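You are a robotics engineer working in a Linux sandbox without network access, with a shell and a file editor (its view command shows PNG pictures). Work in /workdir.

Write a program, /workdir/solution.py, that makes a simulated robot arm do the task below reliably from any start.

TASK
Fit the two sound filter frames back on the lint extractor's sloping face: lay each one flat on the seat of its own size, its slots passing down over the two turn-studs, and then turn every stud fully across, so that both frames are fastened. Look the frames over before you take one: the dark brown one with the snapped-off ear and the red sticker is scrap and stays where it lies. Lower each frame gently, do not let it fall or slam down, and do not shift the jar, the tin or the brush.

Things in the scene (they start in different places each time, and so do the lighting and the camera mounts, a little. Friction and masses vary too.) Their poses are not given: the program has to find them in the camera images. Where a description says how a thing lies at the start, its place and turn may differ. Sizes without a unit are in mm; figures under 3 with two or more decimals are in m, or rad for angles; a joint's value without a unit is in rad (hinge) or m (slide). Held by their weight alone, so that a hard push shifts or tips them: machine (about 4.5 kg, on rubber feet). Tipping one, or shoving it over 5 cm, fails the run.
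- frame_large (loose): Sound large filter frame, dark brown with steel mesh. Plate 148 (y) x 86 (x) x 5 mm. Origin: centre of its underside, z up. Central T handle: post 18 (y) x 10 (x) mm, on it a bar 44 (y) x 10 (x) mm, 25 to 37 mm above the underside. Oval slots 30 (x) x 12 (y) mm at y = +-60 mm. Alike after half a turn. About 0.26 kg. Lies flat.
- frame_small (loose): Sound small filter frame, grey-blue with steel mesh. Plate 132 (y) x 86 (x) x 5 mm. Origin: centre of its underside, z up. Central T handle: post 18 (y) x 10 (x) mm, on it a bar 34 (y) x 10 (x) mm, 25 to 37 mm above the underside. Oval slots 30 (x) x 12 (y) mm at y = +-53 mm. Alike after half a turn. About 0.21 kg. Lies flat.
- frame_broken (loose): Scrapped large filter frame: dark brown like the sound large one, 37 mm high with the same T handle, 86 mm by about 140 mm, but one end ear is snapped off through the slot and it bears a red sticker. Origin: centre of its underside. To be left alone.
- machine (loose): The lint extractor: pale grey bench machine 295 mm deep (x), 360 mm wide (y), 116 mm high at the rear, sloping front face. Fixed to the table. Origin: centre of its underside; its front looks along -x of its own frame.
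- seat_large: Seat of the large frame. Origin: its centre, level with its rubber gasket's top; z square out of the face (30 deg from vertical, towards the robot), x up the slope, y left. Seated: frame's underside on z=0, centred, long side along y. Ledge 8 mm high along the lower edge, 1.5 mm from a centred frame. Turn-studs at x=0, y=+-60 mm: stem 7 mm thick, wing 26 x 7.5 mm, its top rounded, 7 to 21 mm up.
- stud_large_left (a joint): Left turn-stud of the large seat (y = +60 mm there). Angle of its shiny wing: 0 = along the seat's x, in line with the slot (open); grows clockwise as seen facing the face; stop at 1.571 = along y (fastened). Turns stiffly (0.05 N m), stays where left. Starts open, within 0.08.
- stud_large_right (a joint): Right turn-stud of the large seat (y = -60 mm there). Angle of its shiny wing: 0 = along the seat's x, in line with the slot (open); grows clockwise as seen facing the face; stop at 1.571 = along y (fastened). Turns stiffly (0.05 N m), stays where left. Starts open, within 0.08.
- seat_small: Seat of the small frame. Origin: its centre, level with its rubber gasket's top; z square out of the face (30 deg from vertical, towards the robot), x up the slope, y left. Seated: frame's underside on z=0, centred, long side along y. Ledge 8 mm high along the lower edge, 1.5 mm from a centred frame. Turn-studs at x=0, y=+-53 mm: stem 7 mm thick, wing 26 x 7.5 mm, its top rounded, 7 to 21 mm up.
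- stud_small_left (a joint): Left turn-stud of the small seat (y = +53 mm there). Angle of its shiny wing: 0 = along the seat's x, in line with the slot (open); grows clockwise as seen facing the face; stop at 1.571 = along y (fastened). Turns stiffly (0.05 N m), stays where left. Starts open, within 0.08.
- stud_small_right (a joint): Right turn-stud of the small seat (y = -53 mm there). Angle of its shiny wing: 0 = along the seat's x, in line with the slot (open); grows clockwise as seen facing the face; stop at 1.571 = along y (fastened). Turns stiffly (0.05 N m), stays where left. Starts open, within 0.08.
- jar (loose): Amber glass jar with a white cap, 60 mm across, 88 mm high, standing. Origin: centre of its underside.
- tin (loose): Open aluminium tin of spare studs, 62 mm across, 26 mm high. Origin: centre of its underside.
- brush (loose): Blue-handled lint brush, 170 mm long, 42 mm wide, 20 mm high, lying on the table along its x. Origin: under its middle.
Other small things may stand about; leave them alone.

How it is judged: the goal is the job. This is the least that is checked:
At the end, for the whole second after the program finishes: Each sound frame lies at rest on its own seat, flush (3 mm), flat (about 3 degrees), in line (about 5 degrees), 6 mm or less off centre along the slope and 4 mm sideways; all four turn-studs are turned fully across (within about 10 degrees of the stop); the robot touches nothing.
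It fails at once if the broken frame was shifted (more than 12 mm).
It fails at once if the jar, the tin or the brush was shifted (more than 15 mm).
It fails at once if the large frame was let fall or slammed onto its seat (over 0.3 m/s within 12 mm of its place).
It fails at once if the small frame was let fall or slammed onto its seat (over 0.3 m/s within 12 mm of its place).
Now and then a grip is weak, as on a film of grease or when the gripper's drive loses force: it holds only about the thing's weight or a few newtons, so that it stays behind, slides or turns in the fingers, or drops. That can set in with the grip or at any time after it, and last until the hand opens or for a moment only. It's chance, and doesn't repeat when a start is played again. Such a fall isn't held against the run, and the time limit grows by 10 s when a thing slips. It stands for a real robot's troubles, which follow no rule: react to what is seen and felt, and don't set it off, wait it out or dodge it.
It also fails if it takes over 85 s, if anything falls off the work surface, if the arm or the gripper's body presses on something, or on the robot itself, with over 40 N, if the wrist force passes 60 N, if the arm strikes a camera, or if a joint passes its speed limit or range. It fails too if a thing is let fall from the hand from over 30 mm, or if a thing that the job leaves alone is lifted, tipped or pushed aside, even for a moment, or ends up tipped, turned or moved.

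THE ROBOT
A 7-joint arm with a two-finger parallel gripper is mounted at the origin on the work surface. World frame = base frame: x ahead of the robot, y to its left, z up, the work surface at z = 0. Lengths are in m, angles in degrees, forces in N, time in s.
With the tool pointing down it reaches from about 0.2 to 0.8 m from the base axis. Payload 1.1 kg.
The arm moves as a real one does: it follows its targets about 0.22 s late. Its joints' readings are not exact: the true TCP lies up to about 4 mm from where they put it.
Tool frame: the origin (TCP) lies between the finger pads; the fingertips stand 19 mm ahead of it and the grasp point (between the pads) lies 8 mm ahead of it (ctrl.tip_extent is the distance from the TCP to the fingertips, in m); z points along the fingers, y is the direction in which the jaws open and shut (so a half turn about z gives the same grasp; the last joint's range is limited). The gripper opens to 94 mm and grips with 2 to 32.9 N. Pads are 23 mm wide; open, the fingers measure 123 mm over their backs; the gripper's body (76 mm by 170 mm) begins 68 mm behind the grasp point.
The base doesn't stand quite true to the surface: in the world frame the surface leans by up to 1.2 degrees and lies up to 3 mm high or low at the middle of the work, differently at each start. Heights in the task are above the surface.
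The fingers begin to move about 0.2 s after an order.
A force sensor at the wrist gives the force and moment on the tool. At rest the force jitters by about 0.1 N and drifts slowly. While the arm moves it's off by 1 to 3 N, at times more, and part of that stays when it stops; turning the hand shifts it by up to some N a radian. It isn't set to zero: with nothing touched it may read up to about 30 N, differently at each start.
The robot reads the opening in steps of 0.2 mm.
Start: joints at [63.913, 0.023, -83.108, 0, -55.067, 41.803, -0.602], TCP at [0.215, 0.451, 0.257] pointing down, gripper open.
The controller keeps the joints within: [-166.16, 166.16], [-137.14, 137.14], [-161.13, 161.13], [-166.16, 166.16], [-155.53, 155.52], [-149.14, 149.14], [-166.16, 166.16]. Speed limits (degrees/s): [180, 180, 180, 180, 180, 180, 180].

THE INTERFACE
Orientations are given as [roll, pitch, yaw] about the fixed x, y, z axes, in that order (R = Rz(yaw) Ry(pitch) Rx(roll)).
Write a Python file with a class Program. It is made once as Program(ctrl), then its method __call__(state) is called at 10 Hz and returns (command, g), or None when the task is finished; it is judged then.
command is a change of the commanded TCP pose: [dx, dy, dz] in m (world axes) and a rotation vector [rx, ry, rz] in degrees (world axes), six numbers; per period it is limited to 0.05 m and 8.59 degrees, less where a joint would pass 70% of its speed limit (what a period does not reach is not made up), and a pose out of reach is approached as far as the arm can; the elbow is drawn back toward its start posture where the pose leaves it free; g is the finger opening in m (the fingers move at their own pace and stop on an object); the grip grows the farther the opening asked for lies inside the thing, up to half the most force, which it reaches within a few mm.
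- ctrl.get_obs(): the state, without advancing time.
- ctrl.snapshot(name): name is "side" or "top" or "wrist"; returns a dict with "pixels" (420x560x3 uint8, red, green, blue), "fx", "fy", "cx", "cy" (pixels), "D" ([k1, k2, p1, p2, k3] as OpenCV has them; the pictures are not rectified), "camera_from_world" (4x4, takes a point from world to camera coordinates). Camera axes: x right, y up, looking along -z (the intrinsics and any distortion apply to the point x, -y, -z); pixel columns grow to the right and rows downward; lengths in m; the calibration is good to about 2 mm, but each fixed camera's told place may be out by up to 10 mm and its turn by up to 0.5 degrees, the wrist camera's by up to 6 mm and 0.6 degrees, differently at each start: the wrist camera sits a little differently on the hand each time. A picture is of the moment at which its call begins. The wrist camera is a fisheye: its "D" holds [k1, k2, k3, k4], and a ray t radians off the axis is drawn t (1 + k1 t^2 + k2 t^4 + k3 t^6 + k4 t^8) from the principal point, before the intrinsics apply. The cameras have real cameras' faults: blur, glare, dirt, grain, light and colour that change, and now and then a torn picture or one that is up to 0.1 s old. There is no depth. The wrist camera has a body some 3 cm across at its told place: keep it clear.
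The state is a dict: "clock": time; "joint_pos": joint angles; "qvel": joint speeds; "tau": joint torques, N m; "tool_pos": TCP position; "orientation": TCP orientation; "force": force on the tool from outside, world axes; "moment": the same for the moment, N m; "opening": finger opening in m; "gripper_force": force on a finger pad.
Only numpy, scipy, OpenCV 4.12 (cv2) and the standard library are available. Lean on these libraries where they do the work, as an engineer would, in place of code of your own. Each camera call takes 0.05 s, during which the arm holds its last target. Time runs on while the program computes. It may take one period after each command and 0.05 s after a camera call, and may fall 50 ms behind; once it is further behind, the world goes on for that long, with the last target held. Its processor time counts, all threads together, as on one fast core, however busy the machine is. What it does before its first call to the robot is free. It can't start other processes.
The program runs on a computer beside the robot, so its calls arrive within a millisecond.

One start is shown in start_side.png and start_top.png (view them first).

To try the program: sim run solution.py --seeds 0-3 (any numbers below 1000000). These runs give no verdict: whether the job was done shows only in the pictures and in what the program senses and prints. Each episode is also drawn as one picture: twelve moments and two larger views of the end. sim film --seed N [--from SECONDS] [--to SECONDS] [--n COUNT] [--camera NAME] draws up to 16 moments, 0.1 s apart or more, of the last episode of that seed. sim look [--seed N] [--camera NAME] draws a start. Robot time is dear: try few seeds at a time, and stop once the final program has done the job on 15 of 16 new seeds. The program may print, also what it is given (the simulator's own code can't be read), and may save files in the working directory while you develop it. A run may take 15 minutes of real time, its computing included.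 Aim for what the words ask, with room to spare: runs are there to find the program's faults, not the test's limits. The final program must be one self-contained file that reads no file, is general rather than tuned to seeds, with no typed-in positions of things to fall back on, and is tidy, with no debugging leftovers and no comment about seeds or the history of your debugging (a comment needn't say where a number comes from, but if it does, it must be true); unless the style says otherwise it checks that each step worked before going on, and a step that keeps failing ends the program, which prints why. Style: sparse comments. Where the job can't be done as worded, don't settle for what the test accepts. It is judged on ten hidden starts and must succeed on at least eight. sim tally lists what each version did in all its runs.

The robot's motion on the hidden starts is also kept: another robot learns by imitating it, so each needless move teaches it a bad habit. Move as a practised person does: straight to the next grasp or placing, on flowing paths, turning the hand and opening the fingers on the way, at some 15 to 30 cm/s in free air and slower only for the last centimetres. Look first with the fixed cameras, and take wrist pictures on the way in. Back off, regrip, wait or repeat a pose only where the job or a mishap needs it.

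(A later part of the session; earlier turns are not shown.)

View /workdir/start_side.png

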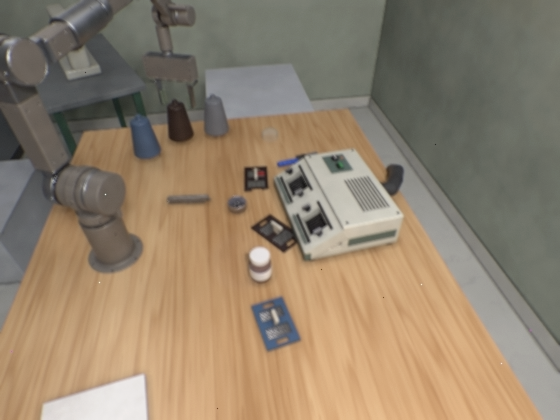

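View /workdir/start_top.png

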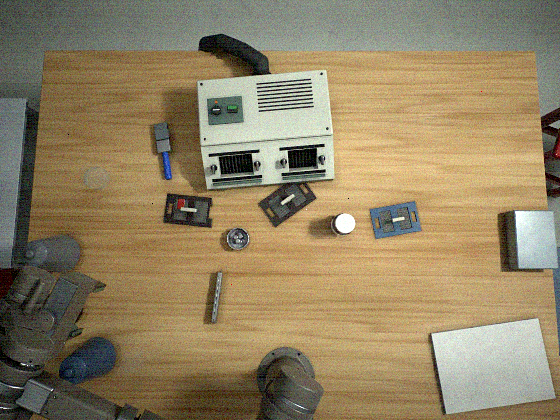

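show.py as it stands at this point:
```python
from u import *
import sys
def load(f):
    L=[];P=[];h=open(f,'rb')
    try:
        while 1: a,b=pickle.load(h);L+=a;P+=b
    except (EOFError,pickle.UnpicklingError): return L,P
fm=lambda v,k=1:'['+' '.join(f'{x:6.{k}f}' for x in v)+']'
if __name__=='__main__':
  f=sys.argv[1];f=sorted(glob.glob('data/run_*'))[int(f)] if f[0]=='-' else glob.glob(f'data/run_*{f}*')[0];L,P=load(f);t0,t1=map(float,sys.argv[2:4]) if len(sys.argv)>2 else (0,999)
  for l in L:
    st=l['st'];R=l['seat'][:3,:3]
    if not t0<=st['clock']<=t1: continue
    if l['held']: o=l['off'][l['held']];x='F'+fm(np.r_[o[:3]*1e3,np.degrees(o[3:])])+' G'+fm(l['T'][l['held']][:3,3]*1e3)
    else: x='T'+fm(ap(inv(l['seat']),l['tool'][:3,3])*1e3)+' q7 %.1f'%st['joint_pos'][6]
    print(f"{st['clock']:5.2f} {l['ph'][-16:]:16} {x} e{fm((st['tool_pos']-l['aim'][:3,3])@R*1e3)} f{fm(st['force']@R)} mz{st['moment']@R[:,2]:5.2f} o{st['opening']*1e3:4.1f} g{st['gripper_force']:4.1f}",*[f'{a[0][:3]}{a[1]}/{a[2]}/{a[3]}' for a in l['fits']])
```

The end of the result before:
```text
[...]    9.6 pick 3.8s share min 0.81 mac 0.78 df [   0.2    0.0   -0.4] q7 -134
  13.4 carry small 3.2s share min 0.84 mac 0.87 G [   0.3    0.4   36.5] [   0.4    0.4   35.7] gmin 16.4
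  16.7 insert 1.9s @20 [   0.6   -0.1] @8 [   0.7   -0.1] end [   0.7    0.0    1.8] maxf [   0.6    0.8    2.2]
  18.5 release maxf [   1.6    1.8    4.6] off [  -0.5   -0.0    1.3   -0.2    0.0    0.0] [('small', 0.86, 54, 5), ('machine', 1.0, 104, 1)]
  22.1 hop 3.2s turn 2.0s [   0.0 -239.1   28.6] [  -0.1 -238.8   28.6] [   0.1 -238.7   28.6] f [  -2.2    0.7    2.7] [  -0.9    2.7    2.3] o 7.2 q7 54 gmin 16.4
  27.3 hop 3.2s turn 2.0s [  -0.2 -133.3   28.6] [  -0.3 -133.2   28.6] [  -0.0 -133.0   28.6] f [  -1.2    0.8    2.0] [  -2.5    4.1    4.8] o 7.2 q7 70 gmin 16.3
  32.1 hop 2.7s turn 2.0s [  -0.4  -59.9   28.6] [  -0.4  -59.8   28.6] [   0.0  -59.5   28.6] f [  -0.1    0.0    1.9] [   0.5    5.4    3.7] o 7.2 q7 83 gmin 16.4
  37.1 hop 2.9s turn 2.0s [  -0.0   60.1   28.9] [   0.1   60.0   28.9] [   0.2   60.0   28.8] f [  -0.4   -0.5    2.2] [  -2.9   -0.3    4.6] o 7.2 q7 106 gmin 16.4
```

```bash
cd /workdir; python3 show.py 15174 3.7 5.3 | cut -c1-200; python3 show.py 15174 10 14| cut -c1-170; python3 show.py 15174 21 25| cut -c1-170;python3 show.py 15172 6.5 10.8| cut -c1-170; python3 show.py 15174 33.4 36.4| cut -c1-170
```

View /workdir/pics/film_28_0.png

```text
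 3.70 pick/set_fingers T[-148.7  190.5   42.7] q7 -25.9 e[   1.2   -0.4    1.0] f[  -1.9    4.8   -7.9] mz-0.06 o36.0 g 0.0
 3.80 pick/set_fingers T[-149.1  190.5   42.1] q7 -25.9 e[   0.8   -0.4    0.4] f[  -1.8    4.8   -8.0] mz-0.06 o23.3 g 0.0
 3.90 fit_frame/carry  F[-167.3  376.5   10.8   -6.1   29.5  -23.3] G[   0.0    0.1   36.1] e[  -0.5   -0.4   -1.9] f[  -1.1    4.6   -7.3] mz-0.04 o 9.8 g16.4 sma0.97/72/2 mac0.0/0/0
 4.05 fit_frame/carry  F[-167.3  376.5   10.8   -6.1   29.5  -23.3] G[   0.0    0.1   36.1] e[  -4.3   -0.4   -8.5] f[  -1.3    4.4   -6.6] mz-0.00 o 9.8 g16.4
 4.15 fit_frame/carry  F[-167.3  376.5   10.8   -6.1   29.5  -23.3] G[   0.0    0.1   36.1] e[ -10.5   -0.5  -19.3] f[  -1.3    4.6   -6.4] mz-0.00 o 9.8 g16.4
 4.25 fit_frame/carry  F[-167.2  376.5   11.1   -6.1   29.5  -23.2] G[  -0.0    0.1   35.9] e[ -19.3   -0.8  -34.3] f[  -0.4    5.3   -7.5] mz-0.07 o 9.8 g16.4 sma0.97/71/0 mac0.0/0/0
 4.40 fit_frame/carry  F[-167.9  372.9   18.9   -6.7   30.0  -23.0] G[  -0.0    0.1   35.9] e[ -29.6   -4.2  -44.1] f[  -4.0    4.8   -9.7] mz-0.05 o 9.8 g16.4
 4.50 fit_frame/carry  F[-160.1  374.4   29.5   -6.5   29.8  -23.1] G[  -0.0    0.1   35.9] e[ -31.9   -3.0  -50.7] f[  -3.2    4.9  -10.4] mz-0.07 o 9.4 g16.3
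 4.60 /find_again/move T[-131.0  190.6   75.4] q7 -25.9 e[ -22.3   -1.1  -37.8] f[  -1.5    5.4   -8.5] mz-0.06 o 1.2 g 0.0
 4.70 /find_again/move T[-120.2  191.8   92.0] q7 -25.9 e[ -14.2    0.1  -25.6] f[  -1.8    3.7   -7.4] mz-0.06 o 0.4 g 0.0
 4.80 /find_again/move T[-112.4  192.6  104.3] q7 -25.9 e[  -7.5    0.9  -15.4] f[  -2.0    4.5   -7.9] mz-0.06 o 0.4 g 0.0
 4.90 frame/find_again T[-109.1  192.2  111.3] q7 -25.9 e[  -4.2    0.5   -8.4] f[  -1.4    4.6   -7.9] mz-0.06 o13.1 g 0.0
 5.00 frame/find_again T[-107.3  191.9  115.4] q7 -25.9 e[  -2.5    0.2   -4.3] f[  -1.6    4.6   -8.1] mz-0.06 o31.0 g 0.0
 5.10 frame/find_again T[-106.1  191.8  117.7] q7 -25.8 e[  -1.3    0.1   -2.0] f[  -2.3    4.8   -8.1] mz-0.06 o35.4 g 0.0
 5.20 fit_frame/pick   T[-105.7  191.7  118.7] q7 -25.8 e[   0.4    0.2    0.8] f[  -2.0    4.5   -8.1] mz-0.06 o36.0 g 0.0 sma0.98/79/7 sma0.99/73/0 sma0.0/0/0 sma0.99/73/0
10.05 fit_frame/carry  F[   2.9    3.1   73.5   -0.2   -0.1   -0.3] G[   0.6    0.2   36.9] e[   3.1    2.9   34.2] f[  -4.8    5.2   -9.0] mz 0.04 o 9.8 g16.4 sma0.7/51/
10.20 fit_frame/carry  F[   0.8    0.6   57.3   -0.1    0.0   -0.1] G[   0.6    0.2   36.9] e[   1.0    0.6   23.9] f[  -5.5    5.1   -9.8] mz 0.03 o 9.8 g16.4
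10.30 fit_frame/carry  F[  -0.5   -0.1   48.4    0.0    0.0   -0.1] G[   0.6    0.2   36.8] e[  -0.7    0.4   19.2] f[  -4.7    4.4   -9.2] mz 0.03 o 9.8 g16.4 sma0.7/51/
10.45 fit_frame/carry  F[  -1.1   -0.1   38.2    0.1    0.0   -0.1] G[   0.6    0.2   36.8] e[  -1.2    0.1   11.3] f[  -5.2    5.0   -9.6] mz 0.04 o 9.8 g16.4
10.55 fit_frame/carry  F[  -1.5   -0.2   33.2    0.1    0.1   -0.1] G[   0.6    0.2   37.0] e[  -1.4   -0.1    8.1] f[  -4.5    4.6   -9.3] mz 0.03 o 9.8 g16.4 sma0.68/50
10.70 fit_frame/carry  F[  -2.2   -0.5   28.0    0.1    0.1   -0.1] G[   0.6    0.2   37.0] e[  -2.1   -0.4    3.2] f[  -4.3    4.5   -9.3] mz 0.03 o 9.8 g16.4
10.80 fit_frame/insert F[  -2.6   -0.7   25.5    0.1    0.1   -0.1] G[   0.7    0.2   37.2] e[  -2.4   -0.6    1.0] f[  -5.1    4.2   -9.1] mz 0.03 o 9.8 g16.4 sma0.68/50
10.95 fit_frame/insert F[  -3.2   -0.8   23.5    0.1    0.2   -0.2] G[   0.7    0.2   37.2] e[  -3.0   -0.8   -1.5] f[  -4.8    4.6   -9.5] mz 0.03 o 9.8 g16.4
11.05 fit_frame/insert F[  -2.6   -1.0   22.8    0.1    0.2   -0.3] G[   0.6    0.1   37.3] e[  -2.5   -0.8   -1.7] f[  -4.7    4.8   -9.7] mz 0.03 o 9.8 g16.4 sma0.68/50
11.20 fit_frame/insert F[   0.8   -1.3   23.9    0.1   -0.1   -0.3] G[   0.6    0.1   37.3] e[   0.8   -1.4   -1.1] f[  -5.3    5.0   -9.4] mz 0.04 o 9.8 g16.4
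11.30 fit_frame/insert F[   1.8   -2.1   24.3    0.2   -0.2   -0.3] G[   0.7    0.1   37.2] e[   1.7   -2.0   -0.7] f[  -4.7    4.5   -9.3] mz 0.03 o 9.8 g16.4 sma0.71/52
11.45 fit_frame/insert F[   1.2   -1.5   24.3    0.2   -0.1   -0.2] G[   0.7    0.1   37.2] e[   1.1   -1.6   -0.7] f[  -5.2    4.5   -9.7] mz 0.04 o 9.8 g16.4
11.55 fit_frame/insert F[   1.0   -0.5   24.1    0.2   -0.1   -0.1] G[   0.6    0.1   37.2] e[   0.9   -0.6   -0.7] f[  -4.9    4.8   -9.4] mz 0.03 o 9.8 g16.4 sma0.69/50
11.70 fit_frame/insert F[   0.6    0.3   24.1    0.1   -0.1   -0.0] G[   0.6    0.1   37.2] e[   0.6    0.2   -0.2] f[  -5.0    4.5   -9.4] mz 0.03 o 9.8 g16.4
11.80 fit_frame/insert F[   0.4    0.5   24.1    0.1   -0.0   -0.0] G[   0.6    0.1   37.2] e[   0.4    0.4    1.3] f[  -4.8    4.7   -9.4] mz 0.03 o 9.8 g16.4
11.90 fit_frame/insert F[   0.4    0.4   23.9    0.0   -0.1    0.0] G[   0.6    0.1   37.3] e[   0.4    0.4    3.3] f[  -4.8    4.6   -9.6] mz 0.03 o 9.8 g16.4 sma0.7/51/
12.05 fit_frame/insert F[   1.4    0.3   24.0    0.0   -0.2    0.0] G[   0.6    0.1   37.3] e[   1.2    0.3    5.3] f[  -5.1    4.7   -9.6] mz 0.03 o 9.8 g16.4
12.15 fit_frame/insert F[   2.3    0.2   24.0    0.0   -0.3    0.0] G[   0.6    0.1   37.3] e[   1.8    0.2    7.5] f[  -4.8    4.6   -9.7] mz 0.03 o 9.8 g16.4
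12.25 fit_frame/insert F[   3.4    0.1   24.1    0.0   -0.5    0.0] G[   0.6    0.2   37.1] e[   2.5    0.1    9.9] f[  -4.8    5.0   -9.1] mz 0.04 o 9.8 g16.4 sma0.88/65
12.40 fit_frame/insert F[   1.2   -0.0   20.5   -0.0   -0.2    0.0] G[   0.6    0.2   37.1] e[   0.2   -0.0    8.8] f[  -5.6    4.9   -9.4] mz 0.03 o 9.8 g16.4
12.50 fit_frame/insert F[  -0.2   -0.1   17.6   -0.0   -0.1    0.0] G[   0.6    0.2   37.1] e[  -1.1   -0.1    8.1] f[  -5.0    5.1   -9.4] mz 0.03 o 9.8 g16.4
12.60 fit_frame/insert F[  -1.1   -0.4   14.4    0.0   -0.0    0.0] G[   0.6    0.2   37.2] e[  -2.0   -0.2    7.3] f[  -4.5    5.2   -9.1] mz 0.03 o 9.8 g16.4 sma0.68/50
12.75 fit_frame/insert F[  -1.5   -0.5   10.0    0.0   -0.0   -0.0] G[   0.6    0.2   37.2] e[  -2.4   -0.5    4.9] f[  -2.8    4.5   -8.5] mz-0.01 o 9.8 g16.4
12.85 fit_frame/insert F[  -1.5   -0.6    7.9   -0.0   -0.0   -0.0] G[   0.6    0.2   37.2] e[  -2.4   -0.6    4.4] f[  -2.3    4.7   -8.7] mz-0.00 o 9.8 g16.4
12.95 fit_frame/insert F[  -1.4   -0.5    6.3    0.0    0.1   -0.0] G[   0.6    0.2   37.2] e[  -2.2   -0.5    3.6] f[  -3.3    3.4   -5.4] mz 0.04 o 9.8 g16.4
13.05 fit_frame/insert F[  -1.0   -0.5    4.9   -0.0    0.2    0.1] G[   0.6    0.2   37.5] e[  -0.1   -0.0   -1.5] f[  -4.2    3.2   -0.9] mz 0.06 o10.1 g16.7 sma0.56/41
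13.20 fit_frame/insert F[  -0.4   -0.4    3.6   -0.0    0.2    0.1] G[   0.6    0.2   37.5] e[   0.3   -0.0   -7.3] f[  -3.9    3.4    0.5] mz 0.04 o10.5 g17.2
13.30 fit_frame/insert F[  -0.4   -0.4    3.6   -0.0    0.2    0.1] G[   0.6    0.2   37.5] e[  -0.1   -0.1  -13.4] f[  -4.1    3.2    0.2] mz 0.04 o10.5 g17.2 sma0.38/28
13.45 fit_frame/insert F[  -1.0   -0.3    5.3   -0.0    0.3    0.1] G[   0.6    0.2   37.5] e[  -0.9   -0.1  -17.8] f[  -6.1    4.9   -7.1] mz 0.04 o10.1 g16.3
13.55 fit_frame/insert F[   0.8   -0.3    9.7   -0.1    0.0    0.2] G[   0.7    0.2   37.5] e[   0.4   -0.1  -17.8] f[  -5.1    5.2   -9.6] mz 0.03 o 9.8 g16.4 sma0.65/48
13.70 fit_frame/insert F[   3.2    0.0   19.1   -0.1   -0.2    0.2] G[   0.7    0.2   37.5] e[   2.5    0.1   -8.3] f[  -4.6    4.6   -9.4] mz 0.03 o 9.8 g16.4
13.80 fit_frame/insert F[   2.4    0.2   23.4   -0.2   -0.2    0.2] G[   0.7    0.2   37.3] e[   1.7    0.3   -2.2] f[  -5.0    4.1   -8.8] mz 0.04 o 9.8 g16.4 sma0.79/58
13.95 fit_frame/insert F[   1.6    0.3   26.6   -0.2   -0.2    0.2] G[   0.7    0.2   37.3] e[   1.0    0.5    1.5] f[  -5.2    4.7   -9.0] mz 0.03 o 9.8 g16.4
21.00 fit_frame/carry  F[ -18.4  -21.2   90.2   -0.3    6.0    2.7] G[   0.2    0.1   38.0] e[ -14.3  -21.0   30.8] f[  -6.5    4.2   -9.7] mz 0.02 o 9.8 g16.4 lar0.82/58
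21.15 fit_frame/carry  F[  -2.7   -7.2   83.6   -0.0    1.9    0.8] G[   0.2    0.1   38.0] e[  -1.3   -7.2   34.3] f[  -4.6    5.5   -9.6] mz 0.04 o 9.8 g16.5
21.25 fit_frame/carry  F[   2.1   -2.1   77.3    0.2    0.7    0.2] G[   0.2    0.2   38.0] e[   2.6   -2.3   36.1] f[  -4.3    5.0   -9.6] mz 0.04 o 9.8 g16.5 lar0.86/61
21.40 fit_frame/carry  F[   2.4    0.3   61.4    0.2    0.1   -0.0] G[   0.2    0.2   38.0] e[   2.4    0.2   26.8] f[  -5.4    5.5  -10.4] mz 0.05 o 9.8 g16.5
21.50 fit_frame/carry  F[  -0.3    1.3   52.3    0.2    0.1    0.0] G[   0.2    0.2   37.8] e[  -0.2    1.1   21.9] f[  -5.7    4.8  -10.5] mz 0.05 o 9.8 g16.5 lar0.82/58
21.65 fit_frame/carry  F[  -2.4    3.3   41.3    0.3    0.1    0.3] G[   0.2    0.2   37.8] e[  -2.4    3.1   13.8] f[  -5.7    5.6  -10.1] mz 0.05 o 9.8 g16.5
21.75 fit_frame/carry  F[  -2.6    3.1   36.1    0.3    0.1    0.2] G[   0.2    0.2   37.8] e[  -2.4    2.8   10.3] f[  -5.3    5.7  -10.0] mz 0.05 o 9.8 g16.5 lar0.77/55
21.90 fit_frame/carry  F[  -2.9    0.1   29.6    0.1    0.2    0.1] G[   0.2    0.2   37.8] e[  -2.7   -0.0    4.5] f[  -5.3    4.8   -9.8] mz 0.05 o 9.8 g16.5
22.00 fit_frame/insert F[  -3.0   -1.2   26.8    0.1    0.3   -0.0] G[   0.2    0.3   37.8] e[  -2.7   -1.3    1.9] f[  -5.3    5.0   -9.6] mz 0.04 o 9.8 g16.5 lar0.69/49
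22.15 fit_frame/insert F[  -3.7   -1.9   24.0   -0.0    0.4    0.0] G[   0.2    0.3   37.8] e[  -3.5   -1.9   -1.0] f[  -6.0    4.8  -10.5] mz 0.05 o 9.8 g16.5
22.25 fit_frame/insert F[  -2.1   -1.6   24.0    0.0    0.3    0.1] G[   0.2    0.3   37.8] e[  -1.9   -1.6   -1.1] f[  -5.7    4.6   -9.8] mz 0.05 o 9.8 g16.5 lar0.75/53
22.40 fit_frame/insert F[   1.1   -1.1   24.7    0.0    0.0   -0.1] G[   0.2    0.3   37.8] e[   1.1   -1.1   -0.3] f[  -5.4    5.0  -10.0] mz 0.04 o 9.8 g16.5
22.50 fit_frame/insert F[   1.6   -1.2   24.9    0.1    0.0   -0.1] G[   0.2    0.3   37.7] e[   1.7   -1.2   -0.2] f[  -5.3    4.9  -10.0] mz 0.04 o 9.8 g16.5 lar0.82/58
22.65 fit_frame/insert F[   2.0   -1.7   24.9   -0.0   -0.0   -0.2] G[   0.2    0.3   37.7] e[   2.0   -1.7   -0.1] f[  -5.4    4.7   -9.9] mz 0.04 o 9.8 g16.5
22.75 fit_frame/insert F[   2.2   -2.0   24.9    0.0   -0.0   -0.3] G[   0.2    0.3   37.7] e[   2.1   -2.0   -0.1] f[  -5.4    4.9  -10.2] mz 0.04 o 9.8 g16.5 lar0.86/61
22.90 fit_frame/insert F[   1.9   -0.5   25.2    0.1   -0.1   -0.2] G[   0.2    0.3   37.7] e[   1.9   -0.5    0.2] f[  -5.3    5.0  -10.0] mz 0.04 o 9.8 g16.5
23.00 fit_frame/insert F[   1.7    0.6   25.4    0.2   -0.1   -0.1] G[   0.2    0.3   37.8] e[   1.6    0.6    0.4] f[  -5.5    4.7   -9.9] mz 0.03 o 9.8 g16.5 lar0.85/60
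23.15 fit_frame/insert F[   1.6    1.4   25.6    0.2   -0.1   -0.1] G[   0.2    0.3   37.8] e[   1.5    1.3    0.6] f[  -5.3    4.8  -10.1] mz 0.05 o 9.8 g16.5
23.25 fit_frame/insert F[   0.9    1.2   25.3    0.2   -0.1   -0.0] G[   0.2    0.4   37.7] e[   0.9    1.1    0.3] f[  -5.2    4.8   -9.9] mz 0.04 o 9.8 g16.5 lar0.87/62
23.40 fit_frame/insert F[  -0.9    0.4   24.4    0.1    0.0    0.0] G[   0.2    0.4   37.7] e[  -0.8    0.3   -0.1] f[  -5.3    4.8  -10.0] mz 0.04 o 9.8 g16.5
23.50 fit_frame/insert F[  -1.1    0.1   24.3    0.1    0.1    0.0] G[   0.2    0.4   37.7] e[  -1.0    0.1    1.2] f[  -5.3    4.9  -10.1] mz 0.04 o 9.8 g16.5
23.60 fit_frame/insert F[  -1.1    0.2   24.4    0.1    0.1    0.0] G[   0.2    0.4   37.7] e[  -1.0    0.1    3.2] f[  -5.1    5.0  -10.0] mz 0.04 o 9.8 g16.5 lar0.89/63
23.75 fit_frame/insert F[  -1.0    0.1   24.4    0.1    0.0    0.0] G[   0.2    0.4   37.7] e[  -1.0    0.0    5.3] f[  -5.6    4.8  -10.0] mz 0.04 o 9.8 g16.5
23.85 fit_frame/insert F[  -0.6    0.2   24.4    0.1   -0.0    0.1] G[   0.2    0.4   37.7] e[  -0.8    0.1    7.5] f[  -4.8    5.0   -9.7] mz 0.05 o 9.8 g16.5
23.95 fit_frame/insert F[  -1.8    0.1   22.5    0.1    0.1    0.1] G[   0.2    0.5   37.7] e[  -2.2    0.0    8.1] f[  -5.0    4.6  -10.3] mz 0.04 o 9.8 g16.5 lar0.86/61
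24.10 fit_frame/insert F[  -2.9    0.9   18.2    0.1    0.2    0.2] G[   0.2    0.5   37.7] e[  -3.6    0.9    6.3] f[  -4.2    4.8   -9.1] mz-0.02 o 9.8 g16.5
24.20 fit_frame/insert F[  -2.2    1.7   16.4    0.1    0.2    0.3] G[   0.2    0.5   37.7] e[  -3.0    1.6    6.7] f[  -5.1    3.2   -5.2] mz-0.01 o 9.8 g16.5
24.30 fit_frame/insert F[  -1.5    1.5   14.5   -0.2    0.2    0.3] G[   0.3    0.5   37.7] e[  -2.2    1.5    7.0] f[  -5.4    4.7  -10.2] mz 0.04 o 9.8 g16.5 lar0.8/57/
24.45 fit_frame/insert F[   0.0    0.3   11.1   -0.2    0.1    0.1] G[   0.3    0.5   37.7] e[  -0.8    0.4    5.7] f[  -5.6    4.5   -9.8] mz 0.04 o 9.8 g16.4
24.55 fit_frame/insert F[   0.8   -0.2    9.4   -0.2    0.1    0.0] G[   0.3    0.5   37.7] e[   0.0   -0.1    5.7] f[  -5.2    4.8  -10.0] mz 0.04 o 9.8 g16.4
24.65 fit_frame/insert F[   1.4   -0.5    7.6   -0.2    0.0    0.0] G[   0.3    0.5   37.7] e[   0.6   -0.4    4.8] f[  -5.5    4.9   -9.7] mz 0.04 o 9.8 g16.4
24.75 fit_frame/insert F[   1.5   -0.7    5.7   -0.1    0.0    0.0] G[   0.3    0.5   37.7] e[   0.7   -0.6    3.5] f[  -5.7    4.6   -9.9] mz 0.03 o 9.8 g16.4
24.85 fit_frame/insert F[   1.6   -0.7    4.3   -0.1   -0.0    0.0] G[   0.3    0.5   37.7] e[   0.7   -0.6    2.7] f[  -5.5    4.8  -10.2] mz 0.03 o 9.8 g16.4
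24.95 fit_frame/insert F[   1.6   -0.5    3.4   -0.1   -0.0    0.0] G[   0.3    0.5   37.7] e[   0.8   -0.4    2.4] f[  -5.6    4.8  -10.1] mz 0.03 o 9.8 g16.5
 6.56 fit_frame/carry  F[  -9.8  -13.3   84.1   -0.4    4.0   -1.4] G[  -1.3   -0.1   37.1] e[  -7.0  -13.2   31.8] f[  -4.1   -1.4   -9.6] mz 0.03 o 9.8 g16.4 lar0.55/39
 6.71 fit_frame/carry  F[   1.7   -2.9   76.1   -0.0    0.7   -0.5] G[  -1.3   -0.1   37.1] e[   2.2   -2.9   32.8] f[  -4.1   -0.7   -8.5] mz 0.04 o 9.8 g16.4
 6.81 fit_frame/carry  F[   2.6   -0.3   67.2   -0.1   -0.0   -0.2] G[  -1.3   -0.1   37.1] e[   2.8   -0.5   30.8] f[  -3.3   -0.6   -7.6] mz 0.03 o 9.8 g16.4 lar0.75/53
 6.96 fit_frame/carry  F[  -1.3    0.9   51.8   -0.1    0.0    0.1] G[  -1.3   -0.1   37.1] e[  -1.2    0.9   20.6] f[  -5.0   -1.4   -8.1] mz 0.03 o 9.8 g16.4
 7.06 fit_frame/carry  F[  -2.7    2.4   44.8    0.0   -0.0    0.2] G[  -1.2   -0.0   37.0] e[  -2.6    2.3   16.5] f[  -4.9   -1.4   -7.8] mz 0.03 o 9.8 g16.4 lar0.9/64/
 7.21 fit_frame/carry  F[  -4.8    2.5   35.0    0.0    0.2    0.3] G[  -1.2   -0.0   37.0] e[  -4.6    2.5    8.8] f[  -4.8   -1.1   -7.9] mz 0.03 o 9.8 g16.4
 7.31 fit_frame/carry  F[  -5.8    0.3   30.3   -0.1    0.3    0.3] G[  -1.2   -0.0   36.9] e[  -5.4    0.2    5.1] f[  -4.9   -1.5   -7.6] mz 0.03 o 9.8 g16.4 lar0.89/63
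 7.46 fit_frame/insert F[  -2.9   -1.8   26.7   -0.2    0.2    0.3] G[  -1.2   -0.0   36.9] e[  -2.8   -1.7    1.7] f[  -4.9   -1.7   -8.0] mz 0.03 o 9.8 g16.4
 7.56 fit_frame/insert F[  -0.1   -1.6   26.2   -0.0   -0.0    0.2] G[  -1.3   -0.0   36.9] e[  -0.1   -1.6    1.1] f[  -4.7   -1.6   -7.8] mz 0.03 o 9.8 g16.4 lar0.66/47
 7.71 fit_frame/insert F[   1.3   -1.0   25.5    0.0   -0.1    0.2] G[  -1.3   -0.0   36.9] e[   1.3   -1.0    0.5] f[  -5.2   -1.5   -7.9] mz 0.03 o 9.8 g16.4
 7.81 fit_frame/insert F[   1.2   -0.9   25.3   -0.0   -0.1    0.1] G[  -1.3   -0.1   37.0] e[   1.2   -1.0    0.3] f[  -5.3   -1.6   -7.9] mz 0.04 o 9.8 g16.4 lar0.7/50/
 7.96 fit_frame/insert F[   1.2   -0.9   25.3   -0.0   -0.1   -0.1] G[  -1.3   -0.1   37.0] e[   1.2   -0.9    0.3] f[  -5.2   -1.6   -7.8] mz 0.04 o 9.8 g16.4
 8.06 fit_frame/insert F[   1.2   -0.9   25.3    0.0   -0.1   -0.2] G[  -1.3   -0.1   37.0] e[   1.2   -0.9    0.3] f[  -5.1   -1.5   -7.7] mz 0.03 o 9.8 g16.4 lar0.69/49
 8.21 fit_frame/insert F[   1.2   -0.9   25.3    0.0   -0.1   -0.3] G[  -1.3   -0.1   37.0] e[   1.2   -0.9    0.3] f[  -5.2   -1.5   -7.9] mz 0.04 o 9.8 g16.4
 8.31 fit_frame/insert F[   1.2   -0.8   25.3   -0.0   -0.1   -0.3] G[  -1.3   -0.1   37.1] e[   1.2   -0.9    0.3] f[  -5.2   -1.4   -7.9] mz 0.04 o 9.8 g16.4 lar0.69/49
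 8.46 fit_frame/insert F[   1.2   -0.8   25.4   -0.0   -0.1   -0.3] G[  -1.3   -0.1   37.1] e[   1.1   -0.8    0.4] f[  -4.8   -2.0   -8.1] mz 0.03 o 9.8 g16.4
 8.56 fit_frame/insert F[   0.9    0.2   25.5    0.0   -0.1   -0.2] G[  -1.3   -0.1   37.1] e[   0.9    0.2    1.0] f[  -5.2   -1.6   -8.0] mz 0.03 o 9.8 g16.4
 8.66 fit_frame/insert F[   0.7    0.9   25.6    0.1   -0.1   -0.1] G[  -1.3   -0.1   37.1] e[   0.7    0.9    2.6] f[  -5.0   -1.5   -8.0] mz 0.04 o 9.8 g16.4 lar0.7/50/
 8.81 fit_frame/insert F[   0.7    1.0   25.6    0.1   -0.1   -0.1] G[  -1.3   -0.1   37.1] e[   0.7    1.0    4.6] f[  -4.9   -1.7   -7.8] mz 0.04 o 9.8 g16.4
 8.91 fit_frame/insert F[   0.6    1.1   25.2    0.1   -0.1   -0.1] G[  -1.3   -0.1   37.1] e[   0.5    1.0    6.2] f[  -5.3   -1.6   -7.6] mz 0.04 o 9.8 g16.4
 9.01 fit_frame/insert F[   0.3    1.5   23.7    0.2   -0.1   -0.0] G[  -1.3   -0.1   37.1] e[   0.0    1.4    6.9] f[  -5.3   -1.4   -7.4] mz 0.03 o 9.8 g16.4 lar0.66/47
 9.16 fit_frame/insert F[  -0.8    1.5   20.8    0.2   -0.0    0.1] G[  -1.3   -0.1   37.1] e[  -1.3    1.4    6.5] f[  -5.1   -1.9   -8.2] mz 0.04 o 9.8 g16.4
 9.26 fit_frame/insert F[  -1.4    1.7   18.9    0.2    0.0    0.2] G[  -1.3   -0.1   37.1] e[  -2.2    1.6    7.0] f[  -5.0   -1.3   -8.0] mz 0.03 o 9.8 g16.4
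 9.36 fit_frame/insert F[  -2.2    2.1   16.6    0.3    0.0    0.2] G[  -1.3   -0.1   37.1] e[  -3.0    2.0    6.8] f[  -3.5   -1.6   -6.7] mz-0.04 o 9.8 g16.5 lar0.59/42
 9.51 fit_frame/insert F[  -2.1    1.3   12.6    0.2    0.0    0.2] G[  -1.3   -0.1   37.1] e[  -2.9    1.2    5.1] f[  -2.8   -1.6   -7.5] mz-0.11 o 9.8 g16.5
 9.61 fit_frame/insert F[  -1.9   -0.2   10.9    0.1    0.2    0.2] G[  -1.3   -0.1   37.1] e[  -2.7   -0.2    5.6] f[  -4.1   -1.7   -7.7] mz-0.02 o 9.8 g16.4
 9.71 fit_frame/insert F[  -1.7   -1.0    8.9    0.0    0.3    0.1] G[  -1.3   -0.1   37.1] e[  -2.4   -1.0    5.2] f[  -4.7   -1.9   -8.1] mz 0.03 o 9.8 g16.4
 9.81 fit_frame/insert F[  -0.8   -0.8    6.9    0.0    0.2    0.1] G[  -1.3   -0.1   37.1] e[  -1.5   -0.8    4.1] f[  -5.3   -1.4   -8.2] mz 0.04 o 9.8 g16.4
 9.91 fit_frame/insert F[   0.4   -0.7    5.2   -0.0    0.2    0.1] G[  -1.3   -0.1   37.1] e[  -0.3   -0.7    3.1] f[  -5.0   -1.8   -7.9] mz 0.04 o 9.8 g16.4
10.01 fit_frame/insert F[   0.9   -0.5    3.9   -0.0    0.1    0.1] G[  -1.3   -0.1   37.1] e[   0.2   -0.5    2.4] f[  -5.1   -1.3   -7.5] mz 0.03 o 9.8 g16.4
10.11 fit_frame/insert F[   1.0   -0.5    3.1   -0.0    0.0    0.0] G[  -1.3   -0.1   37.1] e[   0.2   -0.5    2.2] f[  -5.1   -1.6   -7.9] mz 0.03 o 9.8 g16.4
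10.21 fit_frame/insert F[   1.1   -0.4    2.5   -0.0    0.0    0.0] G[  -1.3   -0.1   37.1] e[   0.4   -0.3    2.1] f[  -5.2   -1.5   -7.8] mz 0.03 o 9.8 g16.4
10.31 fit_frame/insert F[   1.0   -0.3    1.8   -0.0   -0.0   -0.0] G[  -1.3   -0.1   37.1] e[   0.3   -0.3    2.1] f[  -5.0   -1.5   -7.9] mz 0.03 o 9.8 g16.4
10.41 fit_frame/insert F[   0.9   -0.2    1.2   -0.0   -0.0   -0.0] G[  -1.3   -0.1   37.1] e[   0.2   -0.2    2.0] f[  -5.1   -1.5   -7.7] mz 0.03 o 9.8 g16.4
10.51 fit_frame/insert F[   0.6   -0.1    0.5   -0.0    0.0    0.0] G[  -1.3   -0.1   37.1] e[   0.0   -0.1    1.9] f[  -5.0   -1.4   -7.7] mz 0.03 o 9.8 g16.4
10.61 fit_frame/insert F[   0.4   -0.1   -0.1   -0.0    0.0    0.0] G[  -1.3   -0.1   37.1] e[  -0.1   -0.1    1.9] f[  -5.2   -2.5   -5.7] mz 0.01 o 9.8 g16.4
10.71 ease/set_fingers F[   0.5   -0.2   -0.3   -0.0    0.0    0.0] G[  -1.3   -0.1   37.1] e[  -0.0   -0.0   -0.7] f[  -7.9   -2.8    1.2] mz 0.01 o 9.8 g16.5
33.45 fasten/move      T[   3.6  -57.1   48.3] q7 24.7 e[   3.5    3.0   18.3] f[   3.2    1.4   -7.3] mz 0.03 o22.9 g 0.0
33.55 fasten/move      T[   1.4  -58.6   41.1] q7 24.4 e[   1.4    1.4   12.5] f[   3.4    0.3   -7.2] mz 0.03 o22.9 g 0.0
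33.65 fasten           T[   0.3  -59.4   35.5] q7 24.3 e[   0.3    0.6    7.0] f[   4.1    0.7   -7.6] mz 0.03 o22.9 g 0.0
33.75 fasten           T[  -0.4  -59.8   31.7] q7 24.2 e[  -0.4    0.2    3.2] f[   3.4    0.5   -8.0] mz 0.02 o22.9 g 0.0
33.85 sten/set_fingers T[  -0.7  -59.9   29.8] q7 24.2 e[  -0.7    0.1    1.3] f[   3.8    0.4   -7.5] mz 0.03 o22.9 g 0.0
33.95 sten/set_fingers T[  -0.5  -59.8   29.0] q7 24.2 e[  -0.5    0.2    0.5] f[   3.5    0.6   -7.2] mz 0.03 o22.9 g 0.0
34.05 sten/set_fingers T[  -0.2  -59.8   28.8] q7 24.2 e[  -0.2    0.2    0.3] f[   3.4    0.6   -7.3] mz 0.03 o22.9 g 0.0
34.15 sten/set_fingers T[   0.0  -59.6   28.7] q7 24.2 e[   0.0    0.4    0.2] f[   3.6    0.6   -7.4] mz 0.03 o10.5 g 0.0
34.25 fasten/move      T[   0.2  -59.9   28.7] q7 24.2 e[   0.2    0.1    0.2] f[   3.0   -0.6   -5.3] mz-0.01 o 7.2 g16.4
34.35 fasten/move      T[   0.2  -60.0   28.7] q7 24.2 e[   0.2    0.0    0.2] f[   2.9   -0.6   -5.4] mz-0.01 o 7.2 g16.4
34.45 fasten/move      T[   0.2  -59.9   28.7] q7 24.7 e[   0.2    0.1    0.2] f[   2.0   -1.1   -5.0] mz 0.08 o 7.2 g16.4
34.55 fasten/move      T[   0.2  -59.9   28.7] q7 26.6 e[   0.2    0.1    0.2] f[   1.7   -1.1   -4.7] mz 0.09 o 7.2 g16.4
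34.65 fasten/move      T[   0.2  -59.9   28.7] q7 30.4 e[   0.2    0.1    0.2] f[   2.5   -2.6   -0.3] mz 0.09 o 7.2 g16.4
34.75 fasten/move      T[   0.2  -59.9   28.6] q7 35.9 e[   0.2    0.1    0.1] f[   3.0   -3.6    1.5] mz 0.09 o 7.2 g16.4
34.85 fasten/move      T[   0.2  -59.9   28.6] q7 42.4 e[   0.2    0.1    0.1] f[   2.3   -3.8    3.1] mz 0.09 o 7.2 g16.4
34.95 fasten/move      T[   0.2  -59.9   28.6] q7 49.5 e[   0.2    0.1    0.1] f[   1.9   -5.6    5.4] mz 0.09 o 7.2 g16.4
35.05 fasten/move      T[   0.2  -59.9   28.6] q7 56.9 e[   0.2    0.1    0.1] f[   1.6   -6.9    6.8] mz 0.09 o 7.2 g16.4
35.15 fasten/move      T[   0.2  -59.9   28.5] q7 64.3 e[   0.2    0.1    0.0] f[   2.2   -9.3    8.9] mz 0.10 o 7.2 g16.4
35.25 fasten/move      T[   0.2  -59.9   28.5] q7 71.8 e[   0.2    0.1    0.0] f[   1.2  -10.0   12.0] mz 0.10 o 7.2 g16.4
35.35 fasten/move      T[   0.3  -59.9   28.5] q7 79.2 e[   0.3    0.1   -0.0] f[   0.9   -9.3   14.2] mz 0.10 o 7.2 g16.4
35.45 fasten/move      T[   0.2  -59.9   28.5] q7 86.7 e[   0.2    0.1   -0.0] f[  -0.9  -10.6   15.5] mz 0.11 o 7.2 g16.4
35.55 fasten/move      T[   0.2  -59.9   28.4] q7 94.2 e[   0.2    0.1   -0.1] f[  -0.7  -11.1   17.0] mz 0.11 o 7.2 g16.4
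35.65 fasten/move      T[   0.2  -59.9   28.4] q7 101.1 e[   0.2    0.1   -0.1] f[  -2.1  -10.8   18.3] mz 0.11 o 7.2 g16.5
35.75 fasten           T[   0.2  -59.9   28.4] q7 106.7 e[   0.2    0.1   -0.1] f[  -2.9  -10.9   19.3] mz 0.11 o 7.2 g16.5
35.85 fasten           T[   0.2  -59.9   28.4] q7 110.5 e[   0.2    0.1   -0.1] f[  -3.4  -11.0   20.1] mz 0.11 o 7.2 g16.5
35.95 sten/set_fingers T[   0.2  -59.9   28.4] q7 112.5 e[   0.2    0.1   -0.1] f[  -3.3  -11.2   20.3] mz 0.11 o 7.2 g16.5
36.05 sten/set_fingers T[   0.2  -59.9   28.4] q7 113.4 e[   0.2    0.1   -0.1] f[  -3.2  -11.5   20.4] mz 0.11 o 7.2 g16.5
36.15 sten/set_fingers T[   0.2  -59.9   28.4] q7 113.8 e[   0.2    0.1   -0.1] f[  -3.6  -11.6   20.4] mz 0.11 o 7.2 g16.5
36.25 fasten/move      T[  -0.8  -59.7   26.9] q7 114.0 e[  -0.8    0.4   -3.3] f[  -0.8   -6.3   -7.1] mz 0.06 o18.7 g 0.0 mac0.97/112/1
36.40 fasten/move      T[  -1.8  -59.9   26.5] q7 114.2 e[  -1.7    0.1   -9.8] f[  -0.8   -6.3   -7.5] mz 0.06 o22.9 g 0.0
```

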